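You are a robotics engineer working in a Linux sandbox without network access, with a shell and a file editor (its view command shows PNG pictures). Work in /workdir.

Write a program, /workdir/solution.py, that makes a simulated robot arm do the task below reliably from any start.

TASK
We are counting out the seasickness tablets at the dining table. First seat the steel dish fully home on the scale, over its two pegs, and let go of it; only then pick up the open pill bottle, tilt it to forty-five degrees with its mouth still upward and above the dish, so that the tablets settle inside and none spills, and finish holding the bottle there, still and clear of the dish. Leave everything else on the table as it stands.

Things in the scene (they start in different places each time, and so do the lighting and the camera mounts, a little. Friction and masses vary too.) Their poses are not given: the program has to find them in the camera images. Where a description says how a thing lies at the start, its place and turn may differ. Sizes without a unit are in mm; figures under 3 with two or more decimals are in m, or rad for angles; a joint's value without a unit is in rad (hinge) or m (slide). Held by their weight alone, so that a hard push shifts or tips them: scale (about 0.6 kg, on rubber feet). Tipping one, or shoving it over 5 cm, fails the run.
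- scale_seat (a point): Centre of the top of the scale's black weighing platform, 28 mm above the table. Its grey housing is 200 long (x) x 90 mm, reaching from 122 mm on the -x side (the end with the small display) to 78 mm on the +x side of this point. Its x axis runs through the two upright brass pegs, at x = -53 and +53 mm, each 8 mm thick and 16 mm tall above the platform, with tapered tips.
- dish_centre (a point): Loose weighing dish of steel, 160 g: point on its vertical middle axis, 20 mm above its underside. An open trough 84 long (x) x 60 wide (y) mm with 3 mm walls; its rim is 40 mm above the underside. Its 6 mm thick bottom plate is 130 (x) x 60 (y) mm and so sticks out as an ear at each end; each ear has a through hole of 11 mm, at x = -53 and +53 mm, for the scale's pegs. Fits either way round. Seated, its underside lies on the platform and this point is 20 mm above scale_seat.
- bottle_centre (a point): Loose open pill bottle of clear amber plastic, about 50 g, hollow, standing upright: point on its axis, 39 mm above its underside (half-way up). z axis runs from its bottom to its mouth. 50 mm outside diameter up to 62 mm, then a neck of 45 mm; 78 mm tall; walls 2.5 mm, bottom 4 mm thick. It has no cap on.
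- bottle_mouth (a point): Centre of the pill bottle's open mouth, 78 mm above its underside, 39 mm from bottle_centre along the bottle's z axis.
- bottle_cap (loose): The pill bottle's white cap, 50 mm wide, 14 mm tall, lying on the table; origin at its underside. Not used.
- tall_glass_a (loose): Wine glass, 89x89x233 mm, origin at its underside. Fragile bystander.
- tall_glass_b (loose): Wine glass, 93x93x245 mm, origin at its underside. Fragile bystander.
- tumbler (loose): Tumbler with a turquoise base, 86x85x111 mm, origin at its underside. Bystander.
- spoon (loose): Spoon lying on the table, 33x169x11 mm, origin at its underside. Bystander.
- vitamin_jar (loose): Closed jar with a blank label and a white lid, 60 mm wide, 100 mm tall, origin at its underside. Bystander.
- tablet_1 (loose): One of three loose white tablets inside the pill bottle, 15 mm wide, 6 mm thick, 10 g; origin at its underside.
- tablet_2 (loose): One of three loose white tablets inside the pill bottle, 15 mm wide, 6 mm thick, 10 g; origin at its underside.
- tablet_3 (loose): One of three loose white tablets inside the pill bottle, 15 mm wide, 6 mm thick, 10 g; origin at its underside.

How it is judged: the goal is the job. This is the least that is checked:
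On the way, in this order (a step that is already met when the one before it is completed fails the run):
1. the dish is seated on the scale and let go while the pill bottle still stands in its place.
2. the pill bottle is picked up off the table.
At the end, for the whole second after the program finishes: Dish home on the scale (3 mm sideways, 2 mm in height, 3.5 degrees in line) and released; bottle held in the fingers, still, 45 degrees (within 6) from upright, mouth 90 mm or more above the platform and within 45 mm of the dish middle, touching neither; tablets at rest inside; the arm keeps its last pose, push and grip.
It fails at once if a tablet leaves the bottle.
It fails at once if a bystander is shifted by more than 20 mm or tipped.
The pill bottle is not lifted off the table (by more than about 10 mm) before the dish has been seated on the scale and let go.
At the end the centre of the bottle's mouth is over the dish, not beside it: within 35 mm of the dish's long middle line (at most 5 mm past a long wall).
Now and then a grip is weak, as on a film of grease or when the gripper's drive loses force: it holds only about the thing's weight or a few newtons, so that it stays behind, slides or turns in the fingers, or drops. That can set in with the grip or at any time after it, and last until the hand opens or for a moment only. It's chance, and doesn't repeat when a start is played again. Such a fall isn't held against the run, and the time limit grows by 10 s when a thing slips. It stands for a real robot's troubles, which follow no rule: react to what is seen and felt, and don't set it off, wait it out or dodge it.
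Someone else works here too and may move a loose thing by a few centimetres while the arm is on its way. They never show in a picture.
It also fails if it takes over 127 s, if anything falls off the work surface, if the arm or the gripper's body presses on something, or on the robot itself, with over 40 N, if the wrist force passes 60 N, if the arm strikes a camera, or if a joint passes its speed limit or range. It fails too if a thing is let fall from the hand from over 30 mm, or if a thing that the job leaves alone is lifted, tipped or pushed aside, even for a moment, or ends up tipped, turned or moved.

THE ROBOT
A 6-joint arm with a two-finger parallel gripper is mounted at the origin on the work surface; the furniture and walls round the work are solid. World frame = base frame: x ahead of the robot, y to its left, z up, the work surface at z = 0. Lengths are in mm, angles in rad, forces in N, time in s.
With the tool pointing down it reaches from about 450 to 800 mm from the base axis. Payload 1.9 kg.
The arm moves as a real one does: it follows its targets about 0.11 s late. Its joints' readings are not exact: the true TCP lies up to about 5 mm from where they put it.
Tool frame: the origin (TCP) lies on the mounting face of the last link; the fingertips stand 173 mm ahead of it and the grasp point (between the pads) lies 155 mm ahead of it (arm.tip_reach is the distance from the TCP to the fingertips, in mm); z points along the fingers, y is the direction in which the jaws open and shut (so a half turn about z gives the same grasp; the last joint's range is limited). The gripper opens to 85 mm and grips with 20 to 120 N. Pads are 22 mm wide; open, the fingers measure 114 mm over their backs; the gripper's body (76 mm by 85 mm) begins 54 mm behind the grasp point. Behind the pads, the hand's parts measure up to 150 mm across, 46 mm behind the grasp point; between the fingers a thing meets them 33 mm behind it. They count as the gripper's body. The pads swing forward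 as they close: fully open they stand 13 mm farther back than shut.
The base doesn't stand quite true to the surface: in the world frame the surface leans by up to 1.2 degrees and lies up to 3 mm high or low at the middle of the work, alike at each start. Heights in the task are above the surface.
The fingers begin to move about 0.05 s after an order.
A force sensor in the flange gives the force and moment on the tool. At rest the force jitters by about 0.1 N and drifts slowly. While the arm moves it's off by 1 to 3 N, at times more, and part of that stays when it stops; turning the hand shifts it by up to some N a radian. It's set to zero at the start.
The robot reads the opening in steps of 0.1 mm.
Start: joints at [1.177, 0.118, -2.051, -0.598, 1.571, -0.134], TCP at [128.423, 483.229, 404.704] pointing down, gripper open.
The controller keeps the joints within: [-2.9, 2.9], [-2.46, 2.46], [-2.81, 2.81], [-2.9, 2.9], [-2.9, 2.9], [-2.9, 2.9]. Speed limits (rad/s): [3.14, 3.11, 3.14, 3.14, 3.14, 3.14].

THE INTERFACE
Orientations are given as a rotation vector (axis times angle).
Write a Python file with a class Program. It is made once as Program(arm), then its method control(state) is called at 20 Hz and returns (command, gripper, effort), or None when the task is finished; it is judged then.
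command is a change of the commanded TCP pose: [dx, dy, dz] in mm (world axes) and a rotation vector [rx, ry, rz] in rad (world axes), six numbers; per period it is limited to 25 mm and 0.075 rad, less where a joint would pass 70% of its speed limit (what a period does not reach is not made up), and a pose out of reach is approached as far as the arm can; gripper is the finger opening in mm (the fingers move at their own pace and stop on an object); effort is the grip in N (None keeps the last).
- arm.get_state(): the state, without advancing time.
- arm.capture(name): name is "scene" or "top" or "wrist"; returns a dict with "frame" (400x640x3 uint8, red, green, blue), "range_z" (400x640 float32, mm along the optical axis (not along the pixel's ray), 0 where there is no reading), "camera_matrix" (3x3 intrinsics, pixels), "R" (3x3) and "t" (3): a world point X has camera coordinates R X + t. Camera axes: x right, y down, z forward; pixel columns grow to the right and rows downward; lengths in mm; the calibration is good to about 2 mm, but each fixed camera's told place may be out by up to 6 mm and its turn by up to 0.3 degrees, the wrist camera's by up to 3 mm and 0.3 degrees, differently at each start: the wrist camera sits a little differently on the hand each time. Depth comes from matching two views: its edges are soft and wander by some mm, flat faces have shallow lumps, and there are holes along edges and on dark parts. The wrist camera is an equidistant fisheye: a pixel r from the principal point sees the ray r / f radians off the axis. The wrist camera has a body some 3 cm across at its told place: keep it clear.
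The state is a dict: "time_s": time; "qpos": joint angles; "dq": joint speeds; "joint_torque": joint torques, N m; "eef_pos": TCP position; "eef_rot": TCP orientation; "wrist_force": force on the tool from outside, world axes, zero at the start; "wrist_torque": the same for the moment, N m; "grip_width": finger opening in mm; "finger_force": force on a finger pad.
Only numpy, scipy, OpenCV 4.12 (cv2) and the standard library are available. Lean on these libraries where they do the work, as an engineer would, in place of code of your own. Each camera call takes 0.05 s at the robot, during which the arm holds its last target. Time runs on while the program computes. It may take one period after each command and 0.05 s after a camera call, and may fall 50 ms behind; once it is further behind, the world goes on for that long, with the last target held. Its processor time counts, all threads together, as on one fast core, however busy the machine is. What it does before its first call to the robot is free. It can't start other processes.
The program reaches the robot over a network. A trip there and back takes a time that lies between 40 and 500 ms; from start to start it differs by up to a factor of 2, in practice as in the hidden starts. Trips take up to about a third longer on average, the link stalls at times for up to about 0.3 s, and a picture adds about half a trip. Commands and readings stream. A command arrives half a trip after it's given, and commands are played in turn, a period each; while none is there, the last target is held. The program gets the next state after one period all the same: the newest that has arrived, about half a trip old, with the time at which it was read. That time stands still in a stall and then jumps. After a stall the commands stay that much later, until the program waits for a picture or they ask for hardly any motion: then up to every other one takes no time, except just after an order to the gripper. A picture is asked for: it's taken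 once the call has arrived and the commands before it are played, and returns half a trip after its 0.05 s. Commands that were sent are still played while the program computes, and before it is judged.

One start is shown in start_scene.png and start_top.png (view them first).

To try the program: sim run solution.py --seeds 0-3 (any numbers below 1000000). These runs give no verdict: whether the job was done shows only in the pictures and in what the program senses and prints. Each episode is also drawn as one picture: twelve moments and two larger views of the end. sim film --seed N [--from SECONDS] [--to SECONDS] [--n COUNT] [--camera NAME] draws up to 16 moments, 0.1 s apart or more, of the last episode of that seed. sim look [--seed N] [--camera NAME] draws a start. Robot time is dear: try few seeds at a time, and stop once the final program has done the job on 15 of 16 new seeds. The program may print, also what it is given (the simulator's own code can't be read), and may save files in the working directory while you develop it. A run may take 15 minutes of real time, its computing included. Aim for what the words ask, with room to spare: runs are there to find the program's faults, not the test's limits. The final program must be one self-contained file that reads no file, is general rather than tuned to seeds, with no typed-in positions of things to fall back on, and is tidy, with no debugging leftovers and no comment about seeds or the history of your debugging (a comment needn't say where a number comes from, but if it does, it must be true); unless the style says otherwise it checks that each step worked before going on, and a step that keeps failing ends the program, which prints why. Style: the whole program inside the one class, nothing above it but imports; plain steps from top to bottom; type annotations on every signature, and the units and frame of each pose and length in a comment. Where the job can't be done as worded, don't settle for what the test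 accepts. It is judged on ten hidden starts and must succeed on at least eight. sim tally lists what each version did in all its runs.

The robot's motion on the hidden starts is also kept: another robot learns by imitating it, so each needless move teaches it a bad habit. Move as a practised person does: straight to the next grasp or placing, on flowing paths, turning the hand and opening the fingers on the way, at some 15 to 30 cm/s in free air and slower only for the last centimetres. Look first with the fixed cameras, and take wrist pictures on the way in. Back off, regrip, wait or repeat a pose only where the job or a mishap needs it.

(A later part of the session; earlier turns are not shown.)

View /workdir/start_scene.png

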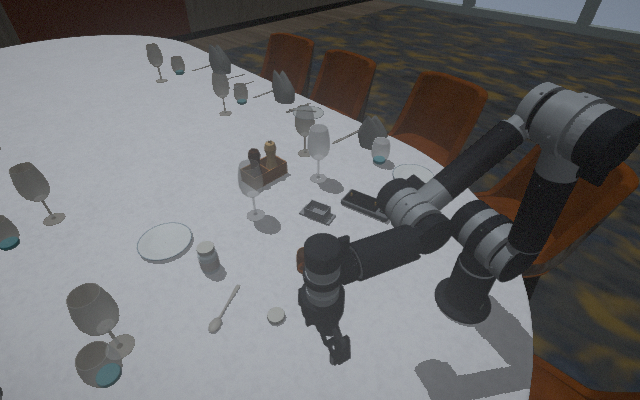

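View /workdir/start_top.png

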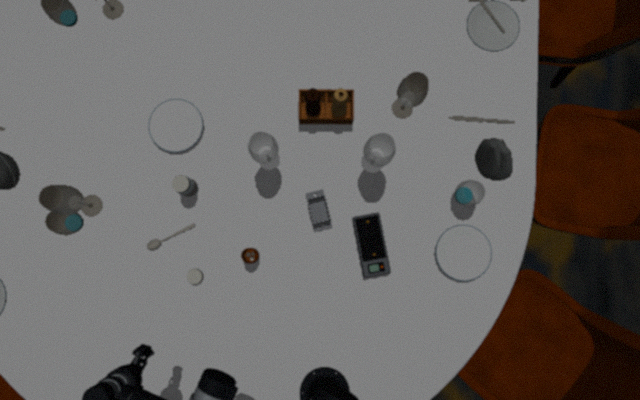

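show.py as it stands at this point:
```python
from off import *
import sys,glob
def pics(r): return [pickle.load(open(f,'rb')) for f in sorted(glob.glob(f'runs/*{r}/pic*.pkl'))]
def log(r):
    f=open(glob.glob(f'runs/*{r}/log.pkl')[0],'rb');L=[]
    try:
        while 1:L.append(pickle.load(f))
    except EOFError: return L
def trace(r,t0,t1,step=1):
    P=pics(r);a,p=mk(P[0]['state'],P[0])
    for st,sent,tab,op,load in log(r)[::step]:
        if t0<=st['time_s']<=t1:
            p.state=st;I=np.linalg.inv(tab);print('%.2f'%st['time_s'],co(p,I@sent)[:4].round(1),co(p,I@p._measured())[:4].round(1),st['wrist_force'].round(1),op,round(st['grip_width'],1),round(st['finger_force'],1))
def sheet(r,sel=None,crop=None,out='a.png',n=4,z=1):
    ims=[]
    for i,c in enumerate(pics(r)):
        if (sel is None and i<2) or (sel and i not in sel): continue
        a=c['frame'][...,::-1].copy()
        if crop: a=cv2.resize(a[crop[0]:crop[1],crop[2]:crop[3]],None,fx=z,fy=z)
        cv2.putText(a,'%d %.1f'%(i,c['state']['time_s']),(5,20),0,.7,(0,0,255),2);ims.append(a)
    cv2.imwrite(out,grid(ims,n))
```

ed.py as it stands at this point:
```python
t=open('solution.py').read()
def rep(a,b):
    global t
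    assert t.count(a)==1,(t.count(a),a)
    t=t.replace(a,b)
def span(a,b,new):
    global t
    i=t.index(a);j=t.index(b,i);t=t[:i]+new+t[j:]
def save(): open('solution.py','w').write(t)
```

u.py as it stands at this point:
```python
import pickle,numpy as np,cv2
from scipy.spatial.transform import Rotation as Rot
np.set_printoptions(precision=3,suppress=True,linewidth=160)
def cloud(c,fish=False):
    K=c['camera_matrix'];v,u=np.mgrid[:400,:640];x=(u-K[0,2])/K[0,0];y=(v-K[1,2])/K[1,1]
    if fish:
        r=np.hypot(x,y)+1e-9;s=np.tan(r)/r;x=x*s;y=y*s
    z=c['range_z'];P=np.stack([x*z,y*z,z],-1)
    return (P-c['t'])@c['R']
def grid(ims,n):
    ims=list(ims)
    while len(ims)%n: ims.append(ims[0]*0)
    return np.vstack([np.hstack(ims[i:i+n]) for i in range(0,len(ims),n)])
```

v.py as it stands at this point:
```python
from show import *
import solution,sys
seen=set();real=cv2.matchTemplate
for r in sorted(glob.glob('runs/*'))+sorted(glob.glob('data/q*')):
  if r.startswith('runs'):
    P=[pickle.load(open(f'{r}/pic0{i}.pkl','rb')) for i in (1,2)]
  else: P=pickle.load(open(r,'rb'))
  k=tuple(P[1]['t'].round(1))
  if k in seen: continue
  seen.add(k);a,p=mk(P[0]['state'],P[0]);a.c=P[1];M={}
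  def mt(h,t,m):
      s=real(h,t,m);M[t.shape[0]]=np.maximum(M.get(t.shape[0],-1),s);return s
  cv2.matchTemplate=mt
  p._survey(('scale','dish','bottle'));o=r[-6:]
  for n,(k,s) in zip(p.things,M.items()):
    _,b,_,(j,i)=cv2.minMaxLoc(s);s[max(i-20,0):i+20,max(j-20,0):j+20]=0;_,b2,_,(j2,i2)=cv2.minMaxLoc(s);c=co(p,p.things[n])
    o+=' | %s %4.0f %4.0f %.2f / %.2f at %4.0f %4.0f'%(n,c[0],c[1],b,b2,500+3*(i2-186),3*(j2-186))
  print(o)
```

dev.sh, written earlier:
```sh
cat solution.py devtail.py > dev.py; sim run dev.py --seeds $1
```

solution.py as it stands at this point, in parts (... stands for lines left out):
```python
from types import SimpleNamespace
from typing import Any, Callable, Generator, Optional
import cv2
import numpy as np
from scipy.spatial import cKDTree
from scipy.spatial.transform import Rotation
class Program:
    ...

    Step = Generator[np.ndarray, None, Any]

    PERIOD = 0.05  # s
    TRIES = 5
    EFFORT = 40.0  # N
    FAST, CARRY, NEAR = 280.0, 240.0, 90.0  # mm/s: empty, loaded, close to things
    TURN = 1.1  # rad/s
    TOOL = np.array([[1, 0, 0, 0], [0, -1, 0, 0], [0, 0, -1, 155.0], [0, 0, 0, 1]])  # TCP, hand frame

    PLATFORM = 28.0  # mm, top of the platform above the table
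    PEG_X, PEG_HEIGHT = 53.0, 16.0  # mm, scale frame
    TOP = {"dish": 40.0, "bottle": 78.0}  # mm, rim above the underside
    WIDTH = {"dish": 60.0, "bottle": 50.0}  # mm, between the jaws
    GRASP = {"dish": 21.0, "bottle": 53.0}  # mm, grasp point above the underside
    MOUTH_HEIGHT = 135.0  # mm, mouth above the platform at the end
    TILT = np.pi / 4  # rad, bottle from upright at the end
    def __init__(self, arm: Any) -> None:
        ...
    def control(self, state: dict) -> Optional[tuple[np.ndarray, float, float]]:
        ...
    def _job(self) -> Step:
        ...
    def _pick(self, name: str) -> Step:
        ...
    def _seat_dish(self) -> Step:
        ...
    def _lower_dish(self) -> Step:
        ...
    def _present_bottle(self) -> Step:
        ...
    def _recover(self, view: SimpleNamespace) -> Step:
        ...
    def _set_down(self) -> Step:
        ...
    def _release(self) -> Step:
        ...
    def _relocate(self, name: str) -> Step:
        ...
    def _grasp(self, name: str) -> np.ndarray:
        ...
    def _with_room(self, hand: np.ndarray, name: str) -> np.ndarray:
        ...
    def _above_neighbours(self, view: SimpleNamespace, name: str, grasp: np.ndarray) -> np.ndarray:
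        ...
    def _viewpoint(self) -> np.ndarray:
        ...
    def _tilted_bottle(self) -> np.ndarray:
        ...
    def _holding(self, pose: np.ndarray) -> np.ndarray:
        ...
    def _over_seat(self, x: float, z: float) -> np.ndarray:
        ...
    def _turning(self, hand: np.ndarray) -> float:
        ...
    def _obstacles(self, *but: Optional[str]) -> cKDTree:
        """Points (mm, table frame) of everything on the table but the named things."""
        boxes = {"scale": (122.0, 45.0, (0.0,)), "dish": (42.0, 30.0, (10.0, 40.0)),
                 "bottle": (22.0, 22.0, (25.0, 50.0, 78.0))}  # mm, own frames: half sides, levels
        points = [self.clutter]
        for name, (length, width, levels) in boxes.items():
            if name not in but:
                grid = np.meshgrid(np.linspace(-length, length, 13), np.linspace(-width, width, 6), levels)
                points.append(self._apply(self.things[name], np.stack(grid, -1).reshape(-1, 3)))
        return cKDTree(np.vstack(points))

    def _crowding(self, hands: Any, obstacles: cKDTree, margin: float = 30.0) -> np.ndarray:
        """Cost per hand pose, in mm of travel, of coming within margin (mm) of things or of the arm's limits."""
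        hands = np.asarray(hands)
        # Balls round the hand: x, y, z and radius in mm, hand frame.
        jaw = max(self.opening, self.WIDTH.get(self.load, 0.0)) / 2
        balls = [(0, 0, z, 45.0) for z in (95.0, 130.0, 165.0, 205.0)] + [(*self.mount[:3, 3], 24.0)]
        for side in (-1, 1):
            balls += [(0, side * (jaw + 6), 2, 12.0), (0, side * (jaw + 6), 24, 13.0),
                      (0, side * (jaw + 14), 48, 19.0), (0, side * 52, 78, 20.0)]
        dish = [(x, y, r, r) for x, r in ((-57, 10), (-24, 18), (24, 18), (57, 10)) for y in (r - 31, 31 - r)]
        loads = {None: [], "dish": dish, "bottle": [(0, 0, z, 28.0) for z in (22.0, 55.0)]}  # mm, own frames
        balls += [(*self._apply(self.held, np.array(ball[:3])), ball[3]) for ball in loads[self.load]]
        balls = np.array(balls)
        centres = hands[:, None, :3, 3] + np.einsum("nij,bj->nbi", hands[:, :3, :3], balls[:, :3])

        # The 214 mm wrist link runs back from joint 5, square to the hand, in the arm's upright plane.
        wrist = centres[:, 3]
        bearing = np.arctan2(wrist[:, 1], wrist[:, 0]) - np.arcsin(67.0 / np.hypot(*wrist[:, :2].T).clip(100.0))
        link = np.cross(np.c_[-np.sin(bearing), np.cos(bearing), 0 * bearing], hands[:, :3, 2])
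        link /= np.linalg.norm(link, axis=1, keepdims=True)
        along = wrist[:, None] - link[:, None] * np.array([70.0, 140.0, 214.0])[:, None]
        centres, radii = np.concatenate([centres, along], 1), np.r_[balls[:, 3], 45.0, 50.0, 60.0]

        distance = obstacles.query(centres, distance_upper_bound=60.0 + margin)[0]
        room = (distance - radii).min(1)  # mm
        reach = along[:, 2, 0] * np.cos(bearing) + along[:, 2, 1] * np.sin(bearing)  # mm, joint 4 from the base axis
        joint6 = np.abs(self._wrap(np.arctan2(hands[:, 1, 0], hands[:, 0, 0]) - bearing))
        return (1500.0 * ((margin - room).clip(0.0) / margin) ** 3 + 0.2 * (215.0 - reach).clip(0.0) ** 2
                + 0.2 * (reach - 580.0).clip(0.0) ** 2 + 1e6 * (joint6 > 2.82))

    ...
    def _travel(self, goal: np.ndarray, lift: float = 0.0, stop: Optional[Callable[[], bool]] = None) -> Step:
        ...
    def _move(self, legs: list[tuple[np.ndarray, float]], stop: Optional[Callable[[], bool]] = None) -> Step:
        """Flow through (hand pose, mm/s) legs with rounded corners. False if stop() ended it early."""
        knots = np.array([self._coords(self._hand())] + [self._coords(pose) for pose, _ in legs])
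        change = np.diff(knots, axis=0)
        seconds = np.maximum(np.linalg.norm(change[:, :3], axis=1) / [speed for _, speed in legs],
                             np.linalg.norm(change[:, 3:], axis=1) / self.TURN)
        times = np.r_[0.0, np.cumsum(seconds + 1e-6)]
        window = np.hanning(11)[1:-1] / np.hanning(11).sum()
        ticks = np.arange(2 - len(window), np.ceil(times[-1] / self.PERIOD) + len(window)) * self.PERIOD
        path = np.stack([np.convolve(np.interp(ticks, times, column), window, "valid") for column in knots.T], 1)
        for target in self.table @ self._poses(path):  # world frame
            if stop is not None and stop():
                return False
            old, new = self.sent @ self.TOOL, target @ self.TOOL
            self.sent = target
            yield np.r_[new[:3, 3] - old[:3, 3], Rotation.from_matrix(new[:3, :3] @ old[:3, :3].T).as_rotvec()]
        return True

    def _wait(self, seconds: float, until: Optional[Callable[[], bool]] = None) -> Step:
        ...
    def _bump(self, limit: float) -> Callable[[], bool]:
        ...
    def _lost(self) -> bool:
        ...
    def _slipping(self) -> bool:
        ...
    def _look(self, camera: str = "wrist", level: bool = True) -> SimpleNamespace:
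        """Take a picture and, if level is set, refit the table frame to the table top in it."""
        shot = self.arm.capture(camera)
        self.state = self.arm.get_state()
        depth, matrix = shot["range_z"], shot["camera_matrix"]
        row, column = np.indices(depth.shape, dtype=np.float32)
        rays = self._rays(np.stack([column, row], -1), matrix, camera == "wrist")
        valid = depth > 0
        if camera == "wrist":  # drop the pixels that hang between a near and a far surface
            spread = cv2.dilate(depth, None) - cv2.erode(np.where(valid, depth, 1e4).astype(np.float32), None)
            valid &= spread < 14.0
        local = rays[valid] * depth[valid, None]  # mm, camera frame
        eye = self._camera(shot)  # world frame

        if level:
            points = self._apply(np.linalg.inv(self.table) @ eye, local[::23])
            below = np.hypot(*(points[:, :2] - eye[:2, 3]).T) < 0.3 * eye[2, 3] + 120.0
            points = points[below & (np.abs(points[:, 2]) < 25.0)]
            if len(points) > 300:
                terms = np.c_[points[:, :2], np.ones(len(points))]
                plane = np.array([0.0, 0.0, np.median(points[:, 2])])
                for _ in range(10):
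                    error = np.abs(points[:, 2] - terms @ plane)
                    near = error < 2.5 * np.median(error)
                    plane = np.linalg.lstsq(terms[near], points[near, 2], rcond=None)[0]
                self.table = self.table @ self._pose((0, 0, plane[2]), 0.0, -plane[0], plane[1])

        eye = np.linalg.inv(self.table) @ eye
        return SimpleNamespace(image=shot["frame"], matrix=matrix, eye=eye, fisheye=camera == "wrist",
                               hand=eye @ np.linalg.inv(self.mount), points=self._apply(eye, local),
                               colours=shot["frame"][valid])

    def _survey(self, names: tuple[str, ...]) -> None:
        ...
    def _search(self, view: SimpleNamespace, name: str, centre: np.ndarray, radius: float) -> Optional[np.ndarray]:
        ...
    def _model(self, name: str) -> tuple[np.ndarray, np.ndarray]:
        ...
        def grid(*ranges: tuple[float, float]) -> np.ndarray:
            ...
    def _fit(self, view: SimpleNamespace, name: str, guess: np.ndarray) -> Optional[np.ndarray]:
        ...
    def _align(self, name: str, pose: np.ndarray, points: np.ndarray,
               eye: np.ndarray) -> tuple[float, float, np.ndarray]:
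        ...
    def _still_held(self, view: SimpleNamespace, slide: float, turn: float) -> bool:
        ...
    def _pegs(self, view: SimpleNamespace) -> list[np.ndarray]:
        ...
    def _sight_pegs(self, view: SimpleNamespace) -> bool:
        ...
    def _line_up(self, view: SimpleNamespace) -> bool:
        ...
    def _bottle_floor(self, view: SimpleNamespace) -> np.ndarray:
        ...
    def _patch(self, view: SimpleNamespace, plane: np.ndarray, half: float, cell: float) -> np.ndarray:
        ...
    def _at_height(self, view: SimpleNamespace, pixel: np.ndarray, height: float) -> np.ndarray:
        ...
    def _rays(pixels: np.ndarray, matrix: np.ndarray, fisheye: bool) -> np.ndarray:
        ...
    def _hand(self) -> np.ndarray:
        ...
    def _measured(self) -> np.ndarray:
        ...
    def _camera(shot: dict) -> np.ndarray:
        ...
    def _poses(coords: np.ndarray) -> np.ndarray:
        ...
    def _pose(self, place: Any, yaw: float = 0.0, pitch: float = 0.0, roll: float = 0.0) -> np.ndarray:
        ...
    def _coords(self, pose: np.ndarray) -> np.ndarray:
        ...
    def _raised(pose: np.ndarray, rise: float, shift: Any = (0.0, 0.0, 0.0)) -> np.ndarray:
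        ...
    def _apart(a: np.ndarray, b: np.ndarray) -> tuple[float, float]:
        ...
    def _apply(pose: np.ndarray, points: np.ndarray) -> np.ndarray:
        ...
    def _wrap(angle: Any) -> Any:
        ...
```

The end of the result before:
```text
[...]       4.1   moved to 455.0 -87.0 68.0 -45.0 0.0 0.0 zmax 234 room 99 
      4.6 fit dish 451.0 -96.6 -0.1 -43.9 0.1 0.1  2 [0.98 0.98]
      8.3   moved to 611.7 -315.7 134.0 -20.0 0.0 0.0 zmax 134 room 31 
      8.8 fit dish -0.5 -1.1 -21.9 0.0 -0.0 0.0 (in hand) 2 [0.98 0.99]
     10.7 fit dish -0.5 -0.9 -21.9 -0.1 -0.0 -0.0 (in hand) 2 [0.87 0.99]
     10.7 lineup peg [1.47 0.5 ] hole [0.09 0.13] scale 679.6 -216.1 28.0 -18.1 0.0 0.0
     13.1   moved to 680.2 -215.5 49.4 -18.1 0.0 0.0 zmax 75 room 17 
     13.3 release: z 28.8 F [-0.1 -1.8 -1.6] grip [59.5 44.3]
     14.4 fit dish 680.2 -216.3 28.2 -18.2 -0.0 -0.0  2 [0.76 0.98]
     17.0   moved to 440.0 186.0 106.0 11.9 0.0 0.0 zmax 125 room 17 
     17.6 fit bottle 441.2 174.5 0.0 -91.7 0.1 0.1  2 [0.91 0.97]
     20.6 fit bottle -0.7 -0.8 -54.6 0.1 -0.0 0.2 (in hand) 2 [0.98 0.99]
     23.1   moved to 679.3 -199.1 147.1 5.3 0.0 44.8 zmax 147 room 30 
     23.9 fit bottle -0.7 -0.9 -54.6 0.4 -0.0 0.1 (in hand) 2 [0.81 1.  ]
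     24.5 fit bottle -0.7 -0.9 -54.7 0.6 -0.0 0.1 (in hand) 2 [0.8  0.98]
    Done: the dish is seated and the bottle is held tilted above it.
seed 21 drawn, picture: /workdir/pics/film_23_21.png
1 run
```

```bash
cd /workdir; python3 -c "
from show import *
import glob
for r in ('_2083','_1941','_1939','_1835'):
  L=log(r);D=np.array([l[0]['dq'] for l in L]);i,j=np.unravel_index(abs(D).argmax(),D.shape);print(r,L[i][0]['time_s'],D[i],L[i][0]['qpos'],np.array([l[0]['qpos'] for l in L]).min(0),np.array([l[0]['qpos'] for l in L]).max(0))
trace('_2083',23.7,25)
"
```

View /workdir/pics/film_23_21.png

```text
_2083 23.1083 [-0.203  0.878  1.97   1.72   0.475 -0.431] [-0.521  0.846 -1.083  0.08   2.102 -0.74 ] [-0.571  0.118 -2.425 -1.562  1.565 -0.809] [ 1.177  1.015 -0.719  0.381  2.174  0.447]
_1941 20.975 [ 0.215 -0.021 -0.402 -0.214 -1.088  0.315] [ 0.243  0.398 -2.086 -0.894  1.16   0.029] [-0.59   0.118 -2.422 -1.399  0.8   -1.036] [ 1.177  0.818 -1.737 -0.598  1.582  0.164]
_1939 21.7667 [ 0.08   0.332  0.323  0.116 -1.088  0.229] [-0.108  0.675 -1.568 -0.664  1.157  0.02 ] [-0.265  0.117 -2.412 -1.544  0.79  -0.134] [ 1.177  0.912 -1.466 -0.598  1.587  0.57 ]
_1835 34.1583 [ 0.315  0.124  0.31   0.183 -0.001  1.408] [-0.182  0.579 -1.894 -0.898  1.576  0.511] [-0.539  0.117 -2.403 -1.573  0.79  -0.354] [ 1.177  0.911 -1.463 -0.428  1.605  1.827]
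23.93 [ 679.3 -199.1  147.1    5.3] [ 679.  -200.4  148.     5.1] [ 0.   0.4 -0.5] 25.0 46.2 41.0
23.98 [ 679.3 -199.1  147.1    5.3] [ 679.  -200.4  147.8    5.1] [-0.3  0.3 -0.2] 25.0 46.2 41.0
```

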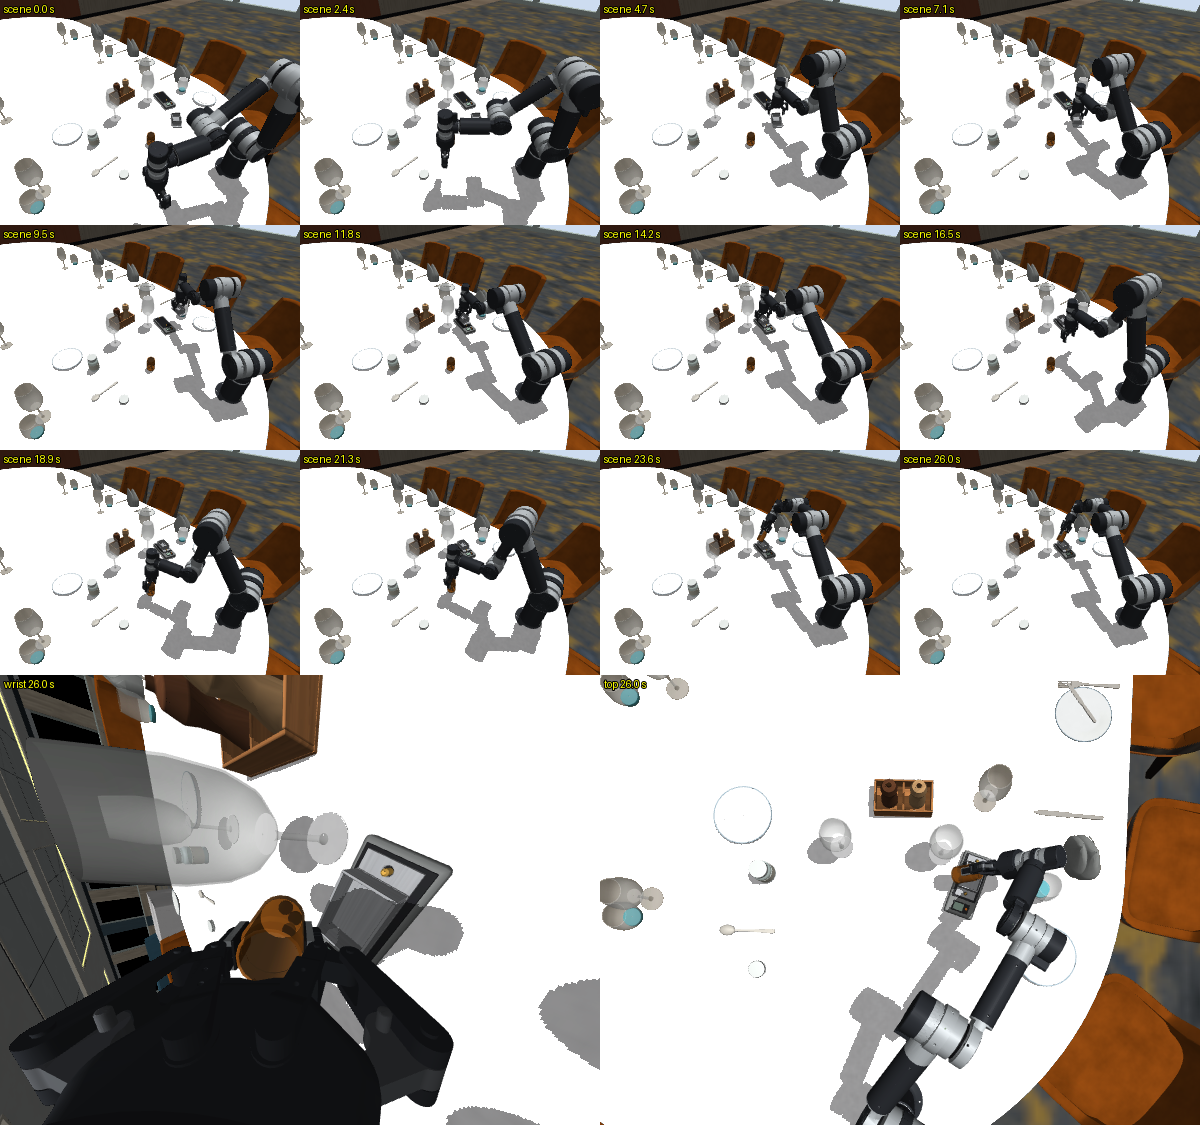

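```bash
cd /workdir; python3 - <<'E'
from ed import *
import ed
rep('''        joint6 = np.abs(''','''        stretch = np.hypot(reach, along[:, 2, 2] - 264.0)  # mm, joint 4 from the shoulder; 647 with the elbow straight
        joint6 = np.abs(''')
rep("0.2 * (reach - 580.0)","0.4 * (stretch - 570.0)")
rep("    TURN = 1.1  # rad/s\n","    TURN, LEAN = 1.1, 0.75  # rad/s: about the vertical, away from it\n")
rep('''        seconds = np.maximum(np.linalg.norm(change[:, :3], axis=1) / [speed for _, speed in legs],
                             np.linalg.norm(change[:, 3:], axis=1) / self.TURN)
''','''        seconds = np.maximum(np.linalg.norm(change[:, :3], axis=1) / [speed for _, speed in legs],
                             np.linalg.norm(change[:, 3:] / (self.TURN, self.LEAN, self.LEAN), axis=1))
''')
rep('''        depth, matrix = shot["range_z"]''','''        if np.abs(self.state["dq"]).max() < 0.01 and self._apart(self._measured(), self.sent)[0] > 5.0:
            self.sent = self._measured()  # the controller cut a command short and does not make it up
        depth, matrix = shot["range_z"]''')
ed.t=ed.t.replace("\n                       (grid((","\n                      (grid((")
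rep('''        boxes = {"scale"''','''        # The scale's box is as long at both ends, because its frame may be turned round to suit the hand.
        boxes = {"scale"''')
save()
E
awk 'length>120{print FILENAME": "FNR": "length}' solution.py; md5sum solution.py; sim run solution.py --seeds 100-107
```

```text
2efd0c9c17c69940fc66abc7b2c5fd49  solution.py
seed 100: ran (30.41 s, 0.74 s of it while the program computed)
  peaks (forces smoothed over 0.04 s; joint_speed as a share of its limit): {'wrist_N': 8.44, 'joint_speed': 0.35}
  printed:
    Done: the dish is seated and the bottle is held tilted above it.
seed 101: ran (24.36 s, 0.86 s of it while the program computed)
  peaks (forces smoothed over 0.04 s; joint_speed as a share of its limit): {'wrist_N': 6.4, 'joint_speed': 0.24}
  printed:
    Done: the dish is seated and the bottle is held tilted above it.
seed 102: ran (26.96 s, 0.84 s of it while the program computed)
  peaks (forces smoothed over 0.04 s; joint_speed as a share of its limit): {'wrist_N': 8.72, 'joint_speed': 0.27}; upsets: ['dish was moved 26 mm at 4.1 s']
  printed:
    Done: the dish is seated and the bottle is held tilted above it.
seed 103: ran (28.27 s, 0.9 s of it while the program computed)
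  peaks (forces smoothed over 0.04 s; joint_speed as a share of its limit): {'wrist_N': 9.16, 'joint_speed': 0.23}; upsets: ['dish was moved 18 mm at 3.4 s']
  printed:
    Done: the dish is seated and the bottle is held tilted above it.
seed 104: ran (28.59 s, 0.96 s of it while the program computed)
  peaks (forces smoothed over 0.04 s; joint_speed as a share of its limit): {'wrist_N': 9.45, 'joint_speed': 0.31}
  printed:
    Done: the dish is seated and the bottle is held tilted above it.
seed 105: ran (26.96 s, 0.97 s of it while the program computed)
  peaks (forces smoothed over 0.04 s; joint_speed as a share of its limit): {'wrist_N': 7.99, 'joint_speed': 0.26}; upsets: ['dish was moved 29 mm at 3.4 s']
  printed:
    Done: the dish is seated and the bottle is held tilted above it.
seed 106: ran (28.62 s, 0.9 s of it while the program computed)
  peaks (forces smoothed over 0.04 s; joint_speed as a share of its limit): {'wrist_N': 8.38, 'joint_speed': 0.3}
  printed:
    Done: the dish is seated and the bottle is held tilted above it.
seed 107: ran (26.46 s, 0.81 s of it while the program computed)
  peaks (forces smoothed over 0.04 s; joint_speed as a share of its limit): {'wrist_N': 7.02, 'joint_speed': 0.23}
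  printed:
    Done: the dish is seated and the bottle is held tilted above it.
seed 100 drawn, picture: /workdir/pics/film_31_100.png
seed 101 drawn, picture: /workdir/pics/film_31_101.png
seed 102 drawn, picture: /workdir/pics/film_31_102.png
seed 103 drawn, picture: /workdir/pics/film_31_103.png
seed 104 drawn, picture: /workdir/pics/film_31_104.png
seed 105 drawn, picture: /workdir/pics/film_31_105.png
seed 106 drawn, picture: /workdir/pics/film_31_106.png
seed 107 drawn, picture: /workdir/pics/film_31_107.png
8 run
```

```bash
cd /workdir; cat > ends.py <<'E'
from u import *
import sys,glob
ims=[]
for s in range(int(sys.argv[1]),int(sys.argv[2])+1):
    f=cv2.imread(sorted(glob.glob(f'pics/film_*_{s}.png'))[-1])
    a=np.hstack([f[760:1060,130:530],f[730:1030,690:1140]]);cv2.putText(a,str(s),(5,25),0,.8,(0,0,255),2);ims.append(a)
cv2.imwrite('a.png',grid(ims,2))
E
python3 ends.py 100 107
```

View /workdir/a.png

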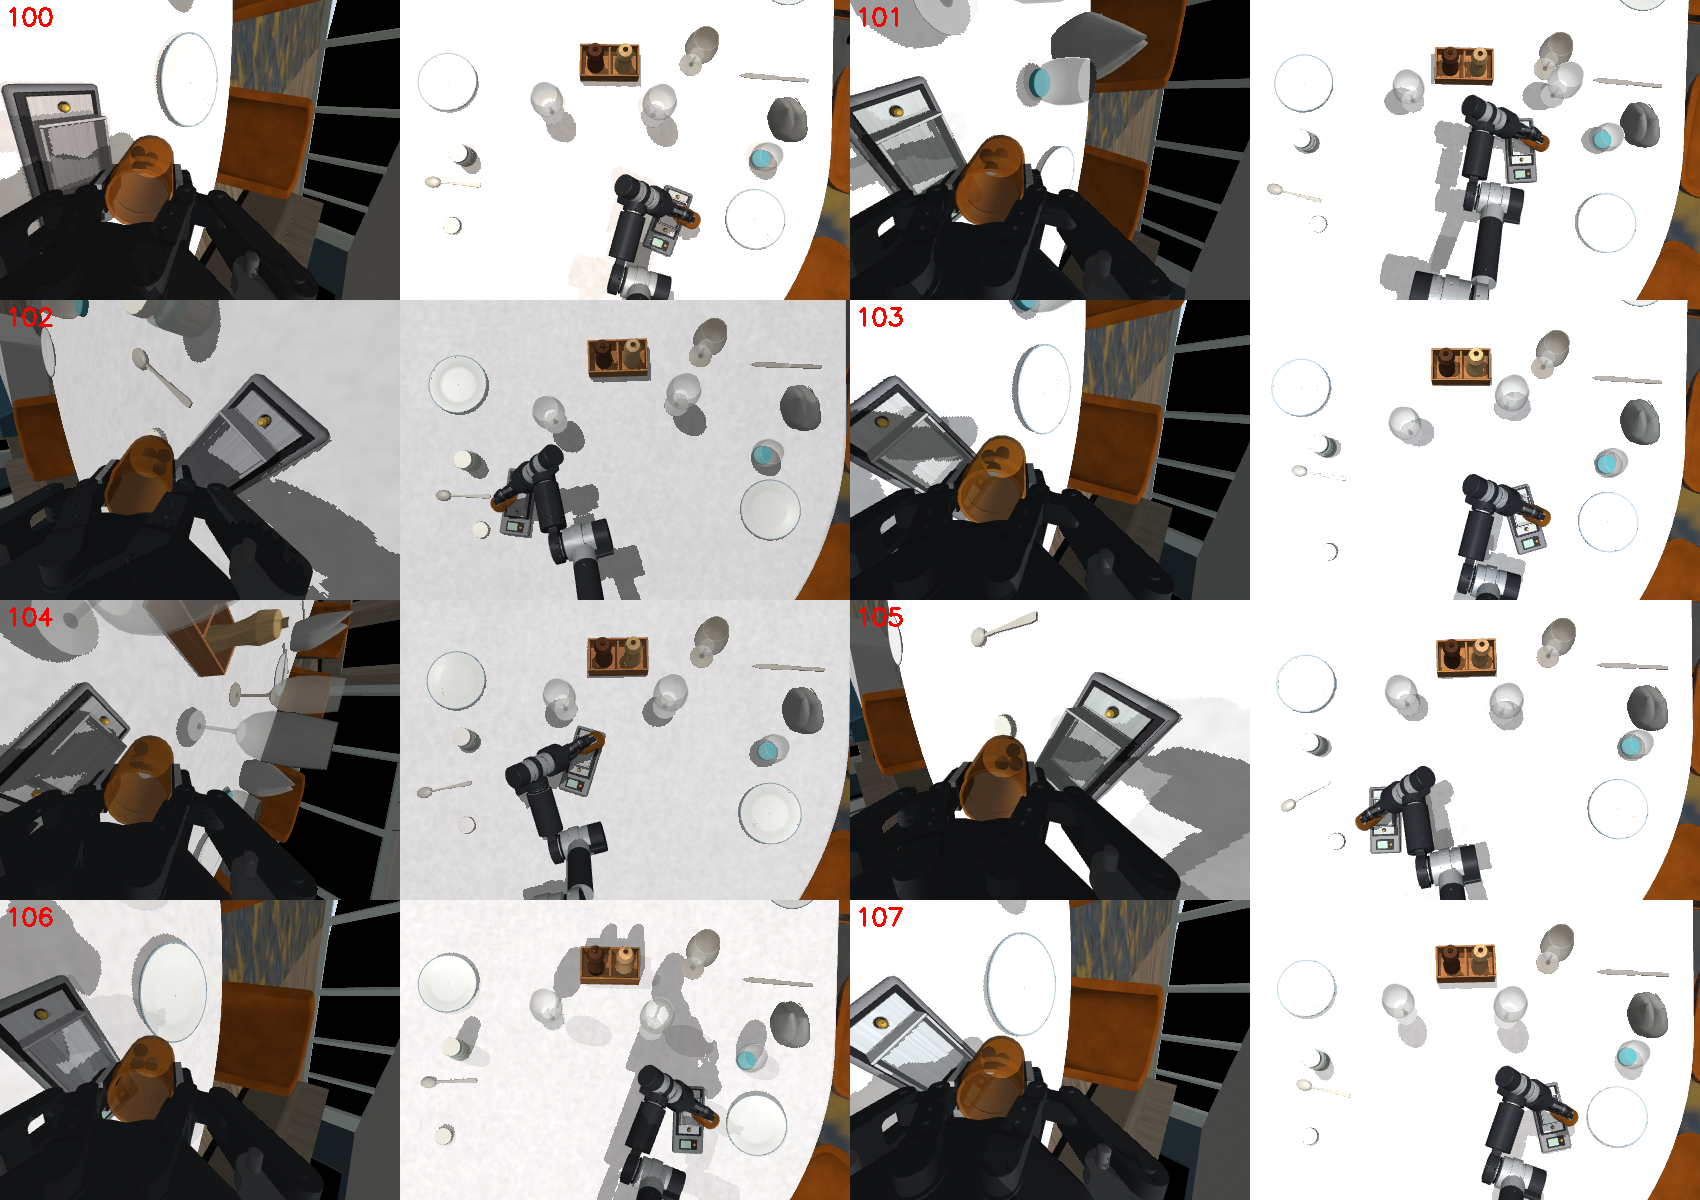

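```bash
cd /workdir; sim run solution.py --seeds 108-115; python3 ends.py 108 115; sim film --seed 100 --from 27.4 --to 30.4 --n 6 --camera wrist
```

View /workdir/a.png

```text
seed 108: ran (24.72 s, 0.79 s of it while the program computed)
  peaks (forces smoothed over 0.04 s; joint_speed as a share of its limit): {'wrist_N': 6.57, 'joint_speed': 0.24}; upsets: ['dish was moved 27 mm at 2.9 s']
  printed:
    Done: the dish is seated and the bottle is held tilted above it.
seed 109: ran (26.9 s, 0.82 s of it while the program computed)
  peaks (forces smoothed over 0.04 s; joint_speed as a share of its limit): {'wrist_N': 9.19, 'joint_speed': 0.25}
  printed:
    Done: the dish is seated and the bottle is held tilted above it.
seed 110: ran (28.78 s, 0.82 s of it while the program computed)
  peaks (forces smoothed over 0.04 s; joint_speed as a share of its limit): {'wrist_N': 7.67, 'joint_speed': 0.28}
  printed:
    Done: the dish is seated and the bottle is held tilted above it.
seed 111: ran (19.12 s, 0.63 s of it while the program computed)
  peaks (forces smoothed over 0.04 s; joint_speed as a share of its limit): {'wrist_N': 15.63, 'joint_speed': 0.2}
  printed:
    The dish stopped 15 mm above the platform.
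    The pegs are not both in sight.
    The pegs are not both in sight.
    The pegs are not both in sight.
    The pegs are not both in sight.
    Giving up: the dish's holes cannot be brought over the pegs.
seed 112: ran (25.17 s, 0.82 s of it while the program computed)
  peaks (forces smoothed over 0.04 s; joint_speed as a share of its limit): {'wrist_N': 8.07, 'joint_speed': 0.24}
  printed:
    Done: the dish is seated and the bottle is held tilted above it.
seed 113: ran (30.04 s, 0.86 s of it while the program computed)
  peaks (forces smoothed over 0.04 s; joint_speed as a share of its limit): {'wrist_N': 10.42, 'joint_speed': 0.29}
  printed:
    Done: the dish is seated and the bottle is held tilted above it.
seed 114: ran (30.57 s, 0.99 s of it while the program computed)
  peaks (forces smoothed over 0.04 s; joint_speed as a share of its limit): {'wrist_N': 9.23, 'joint_speed': 0.2}
  printed:
    Done: the dish is seated and the bottle is held tilted above it.
seed 115: ran (29.33 s, 0.72 s of it while the program computed)
  peaks (forces smoothed over 0.04 s; joint_speed as a share of its limit): {'wrist_N': 7.63, 'joint_speed': 0.26}
  printed:
    Done: the dish is seated and the bottle is held tilted above it.
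seed 108 drawn, picture: /workdir/pics/film_39_108.png
seed 109 drawn, picture: /workdir/pics/film_39_109.png
seed 110 drawn, picture: /workdir/pics/film_39_110.png
seed 111 drawn, picture: /workdir/pics/film_39_111.png
seed 112 drawn, picture: /workdir/pics/film_39_112.png
seed 113 drawn, picture: /workdir/pics/film_39_113.png
seed 114 drawn, picture: /workdir/pics/film_39_114.png
seed 115 drawn, picture: /workdir/pics/film_39_115.png
8 run
picture: /workdir/pics/part_1_100.png
```

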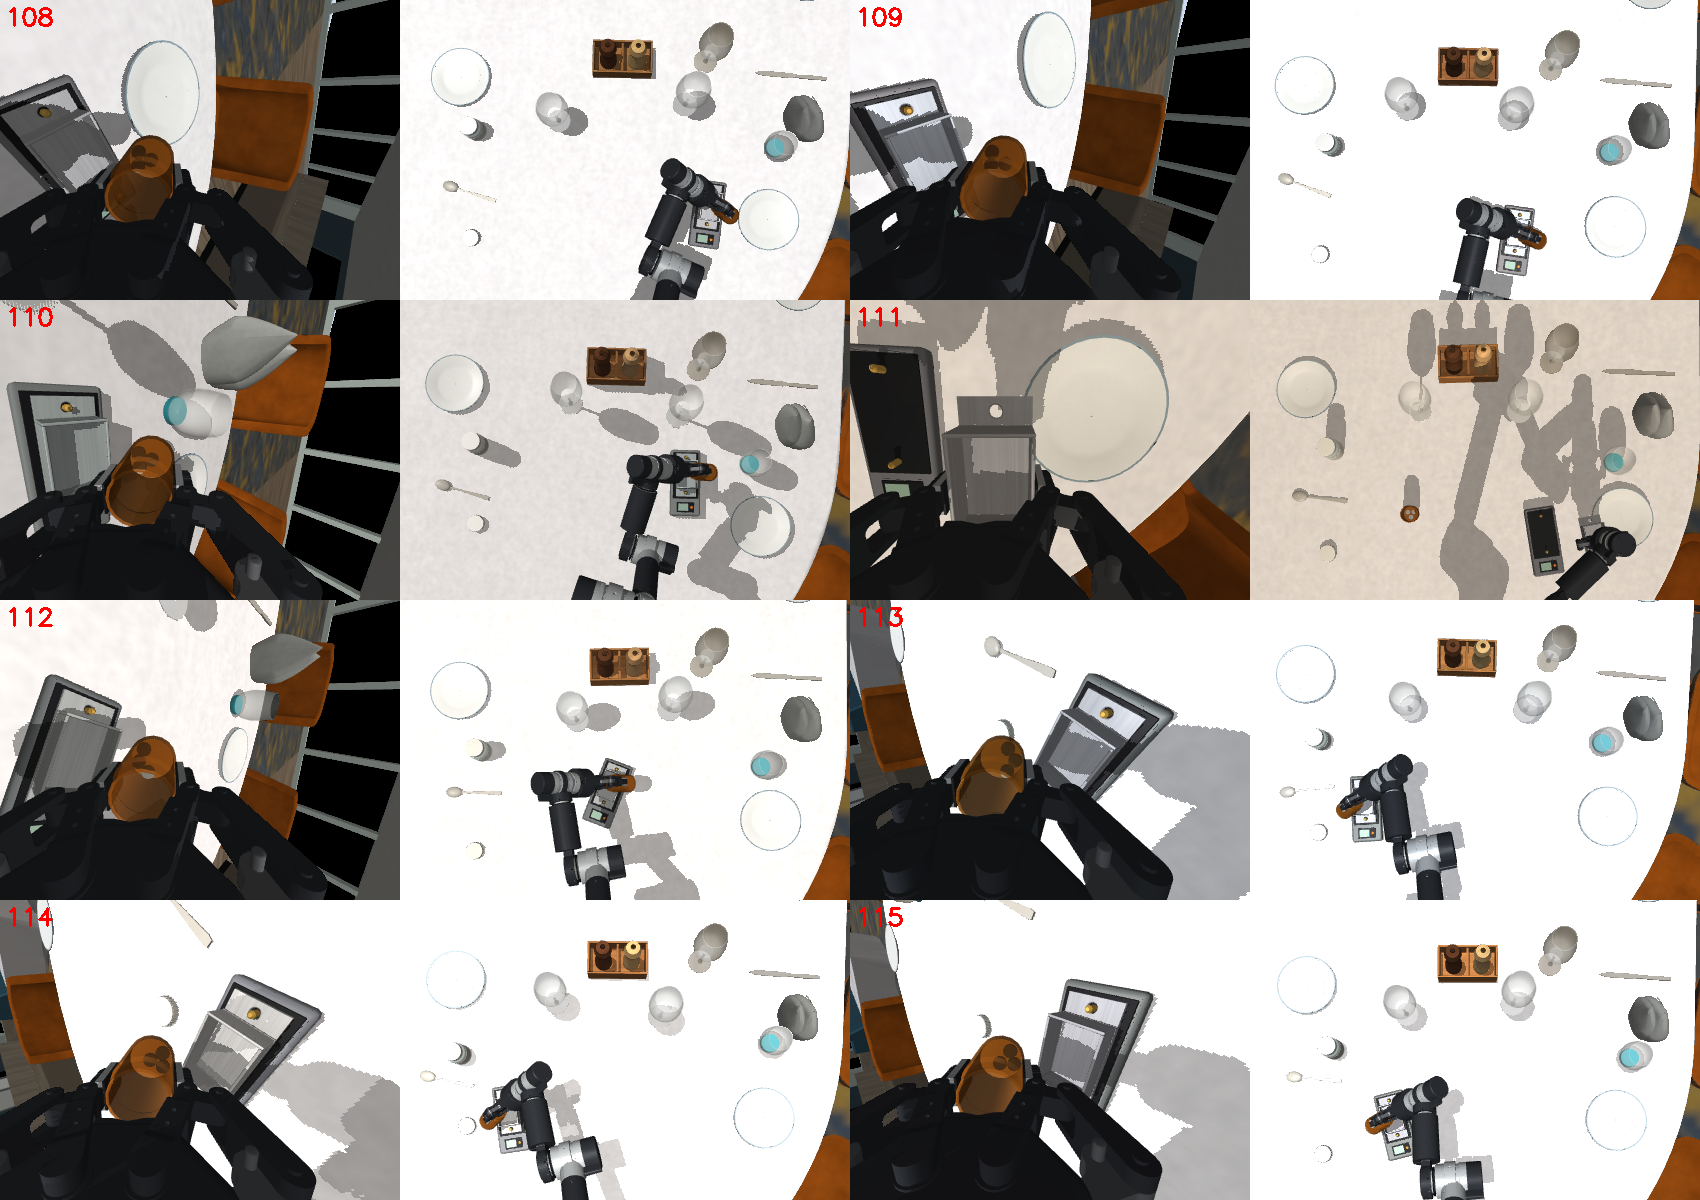

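```bash
cd /workdir; sim film --seed 111 --from 7.5 --to 15 --n 12 --camera wrist; sim tally; md5sum solution.py; cat > v.py <<'E'
from u import *
f=cv2.imread('pics/film_39_111.png')[675:,:600][140:270,130:200].astype(np.float32)
b,g,r=cv2.GaussianBlur(f,(0,0),.7).transpose(2,0,1)
m=(r-b>25)&(r>1.5*b);print(m.sum(),np.percentile((r/g)[m],[10,50,90]),np.percentile((g-b)[m],[10,50,90]))
E
python3 v.py
```

View /workdir/pics/part_1_100.png

View /workdir/pics/part_2_111.png

```text
picture: /workdir/pics/part_2_111.png
version 1, probe.py: 2 runs, on seeds 0-1; peak wrist force 0 N, highest fall 0 mm, largest shift of a thing to be left alone 0 mm
version 2, explore.py: 1 runs, on seeds 0; peak wrist force 60 N, highest fall 0 mm, largest shift of a thing to be left alone 0 mm
version 3, explore.py: 1 runs, on seeds 0; peak wrist force 13 N, highest fall 0 mm, largest shift of a thing to be left alone 0 mm
version 4, dev.py: 2 runs, on seeds 0-1; peak wrist force 61 N, highest fall 0 mm, largest shift of a thing to be left alone 0 mm
version 5, dev.py: 4 runs, on seeds 1-4; peak wrist force 9 N, highest fall 0 mm, largest shift of a thing to be left alone 0 mm
version 6, dev.py: 4 runs, on seeds 4-7; peak wrist force 17 N, highest fall 1 mm, largest shift of a thing to be left alone 0 mm
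version 7, devf.py: 2 runs, on seeds 8,13; peak wrist force 60 N, highest fall 9 mm, largest shift of a thing to be left alone 0 mm
version 8, devf.py: 2 runs, on seeds 8,13; peak wrist force 8 N, highest fall 8 mm, largest shift of a thing to be left alone 0 mm
version 9, dev.py: 4 runs, on seeds 11-12,20-21; peak wrist force 65 N, highest fall 0 mm, largest shift of a thing to be left alone 0 mm
version 10, dev.py: 1 runs, on seeds 21; peak wrist force 8 N, highest fall 0 mm, largest shift of a thing to be left alone 0 mm
version 11, solution.py as it stands: 16 runs, on seeds 100-115; peak wrist force 16 N, highest fall 0 mm, largest shift of a thing to be left alone 0 mm
2efd0c9c17c69940fc66abc7b2c5fd49  solution.py
248 [1.274 1.337 1.347] [23.811 43.541 58.902]
```

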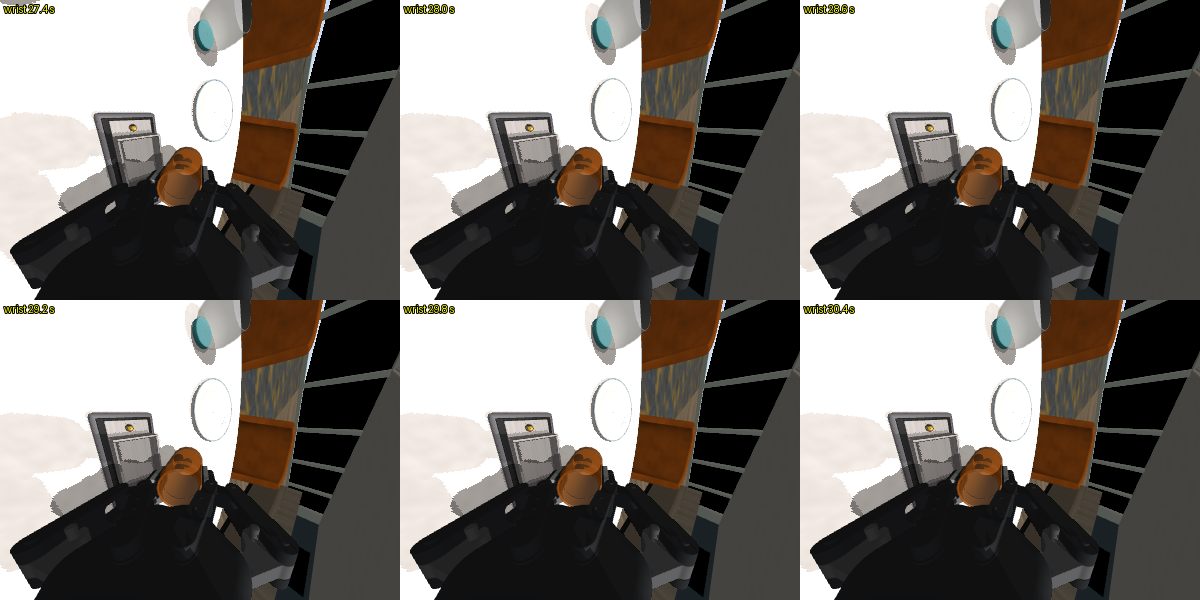

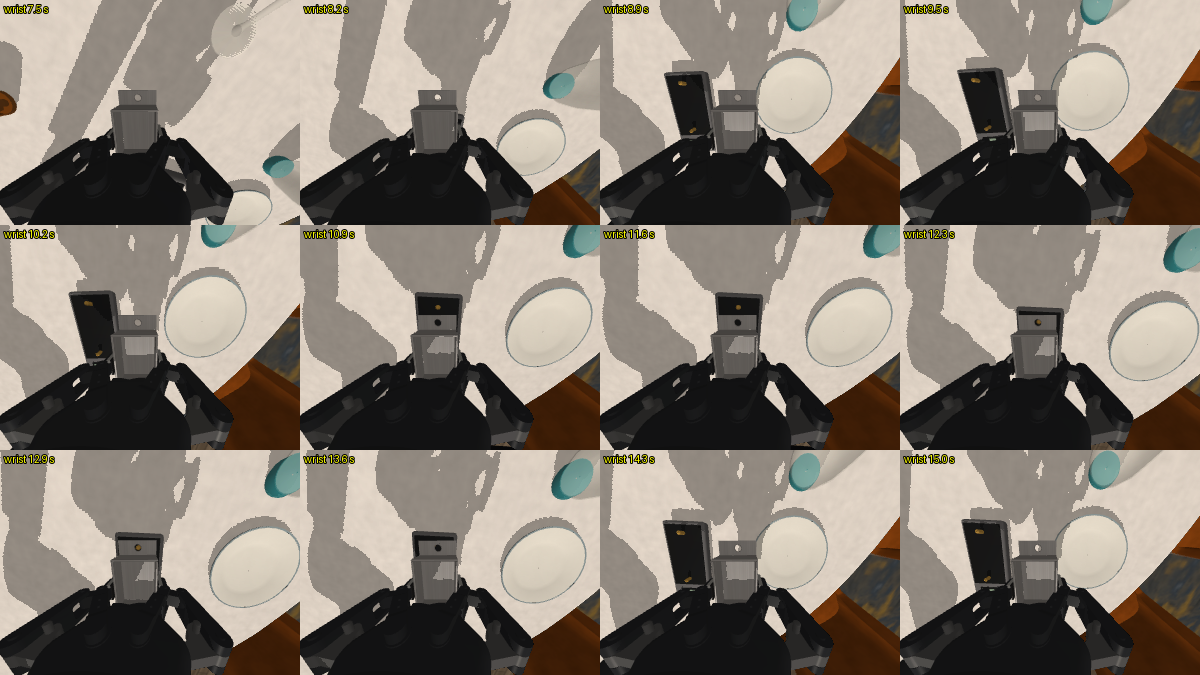

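```bash
cd /workdir; mkdir -p dev; mv base.py dev.py dev.sh devf.py devtail.py ed.py ends.py ex.py explore.py fault.py off.py probe.py show.py u.py v.py a.png b.png c.png data runs dev/; rm -rf __pycache__; ls; md5sum solution.py
```

```text
dev
pics
solution.py
start_scene.png
start_top.png
2efd0c9c17c69940fc66abc7b2c5fd49  solution.py
```

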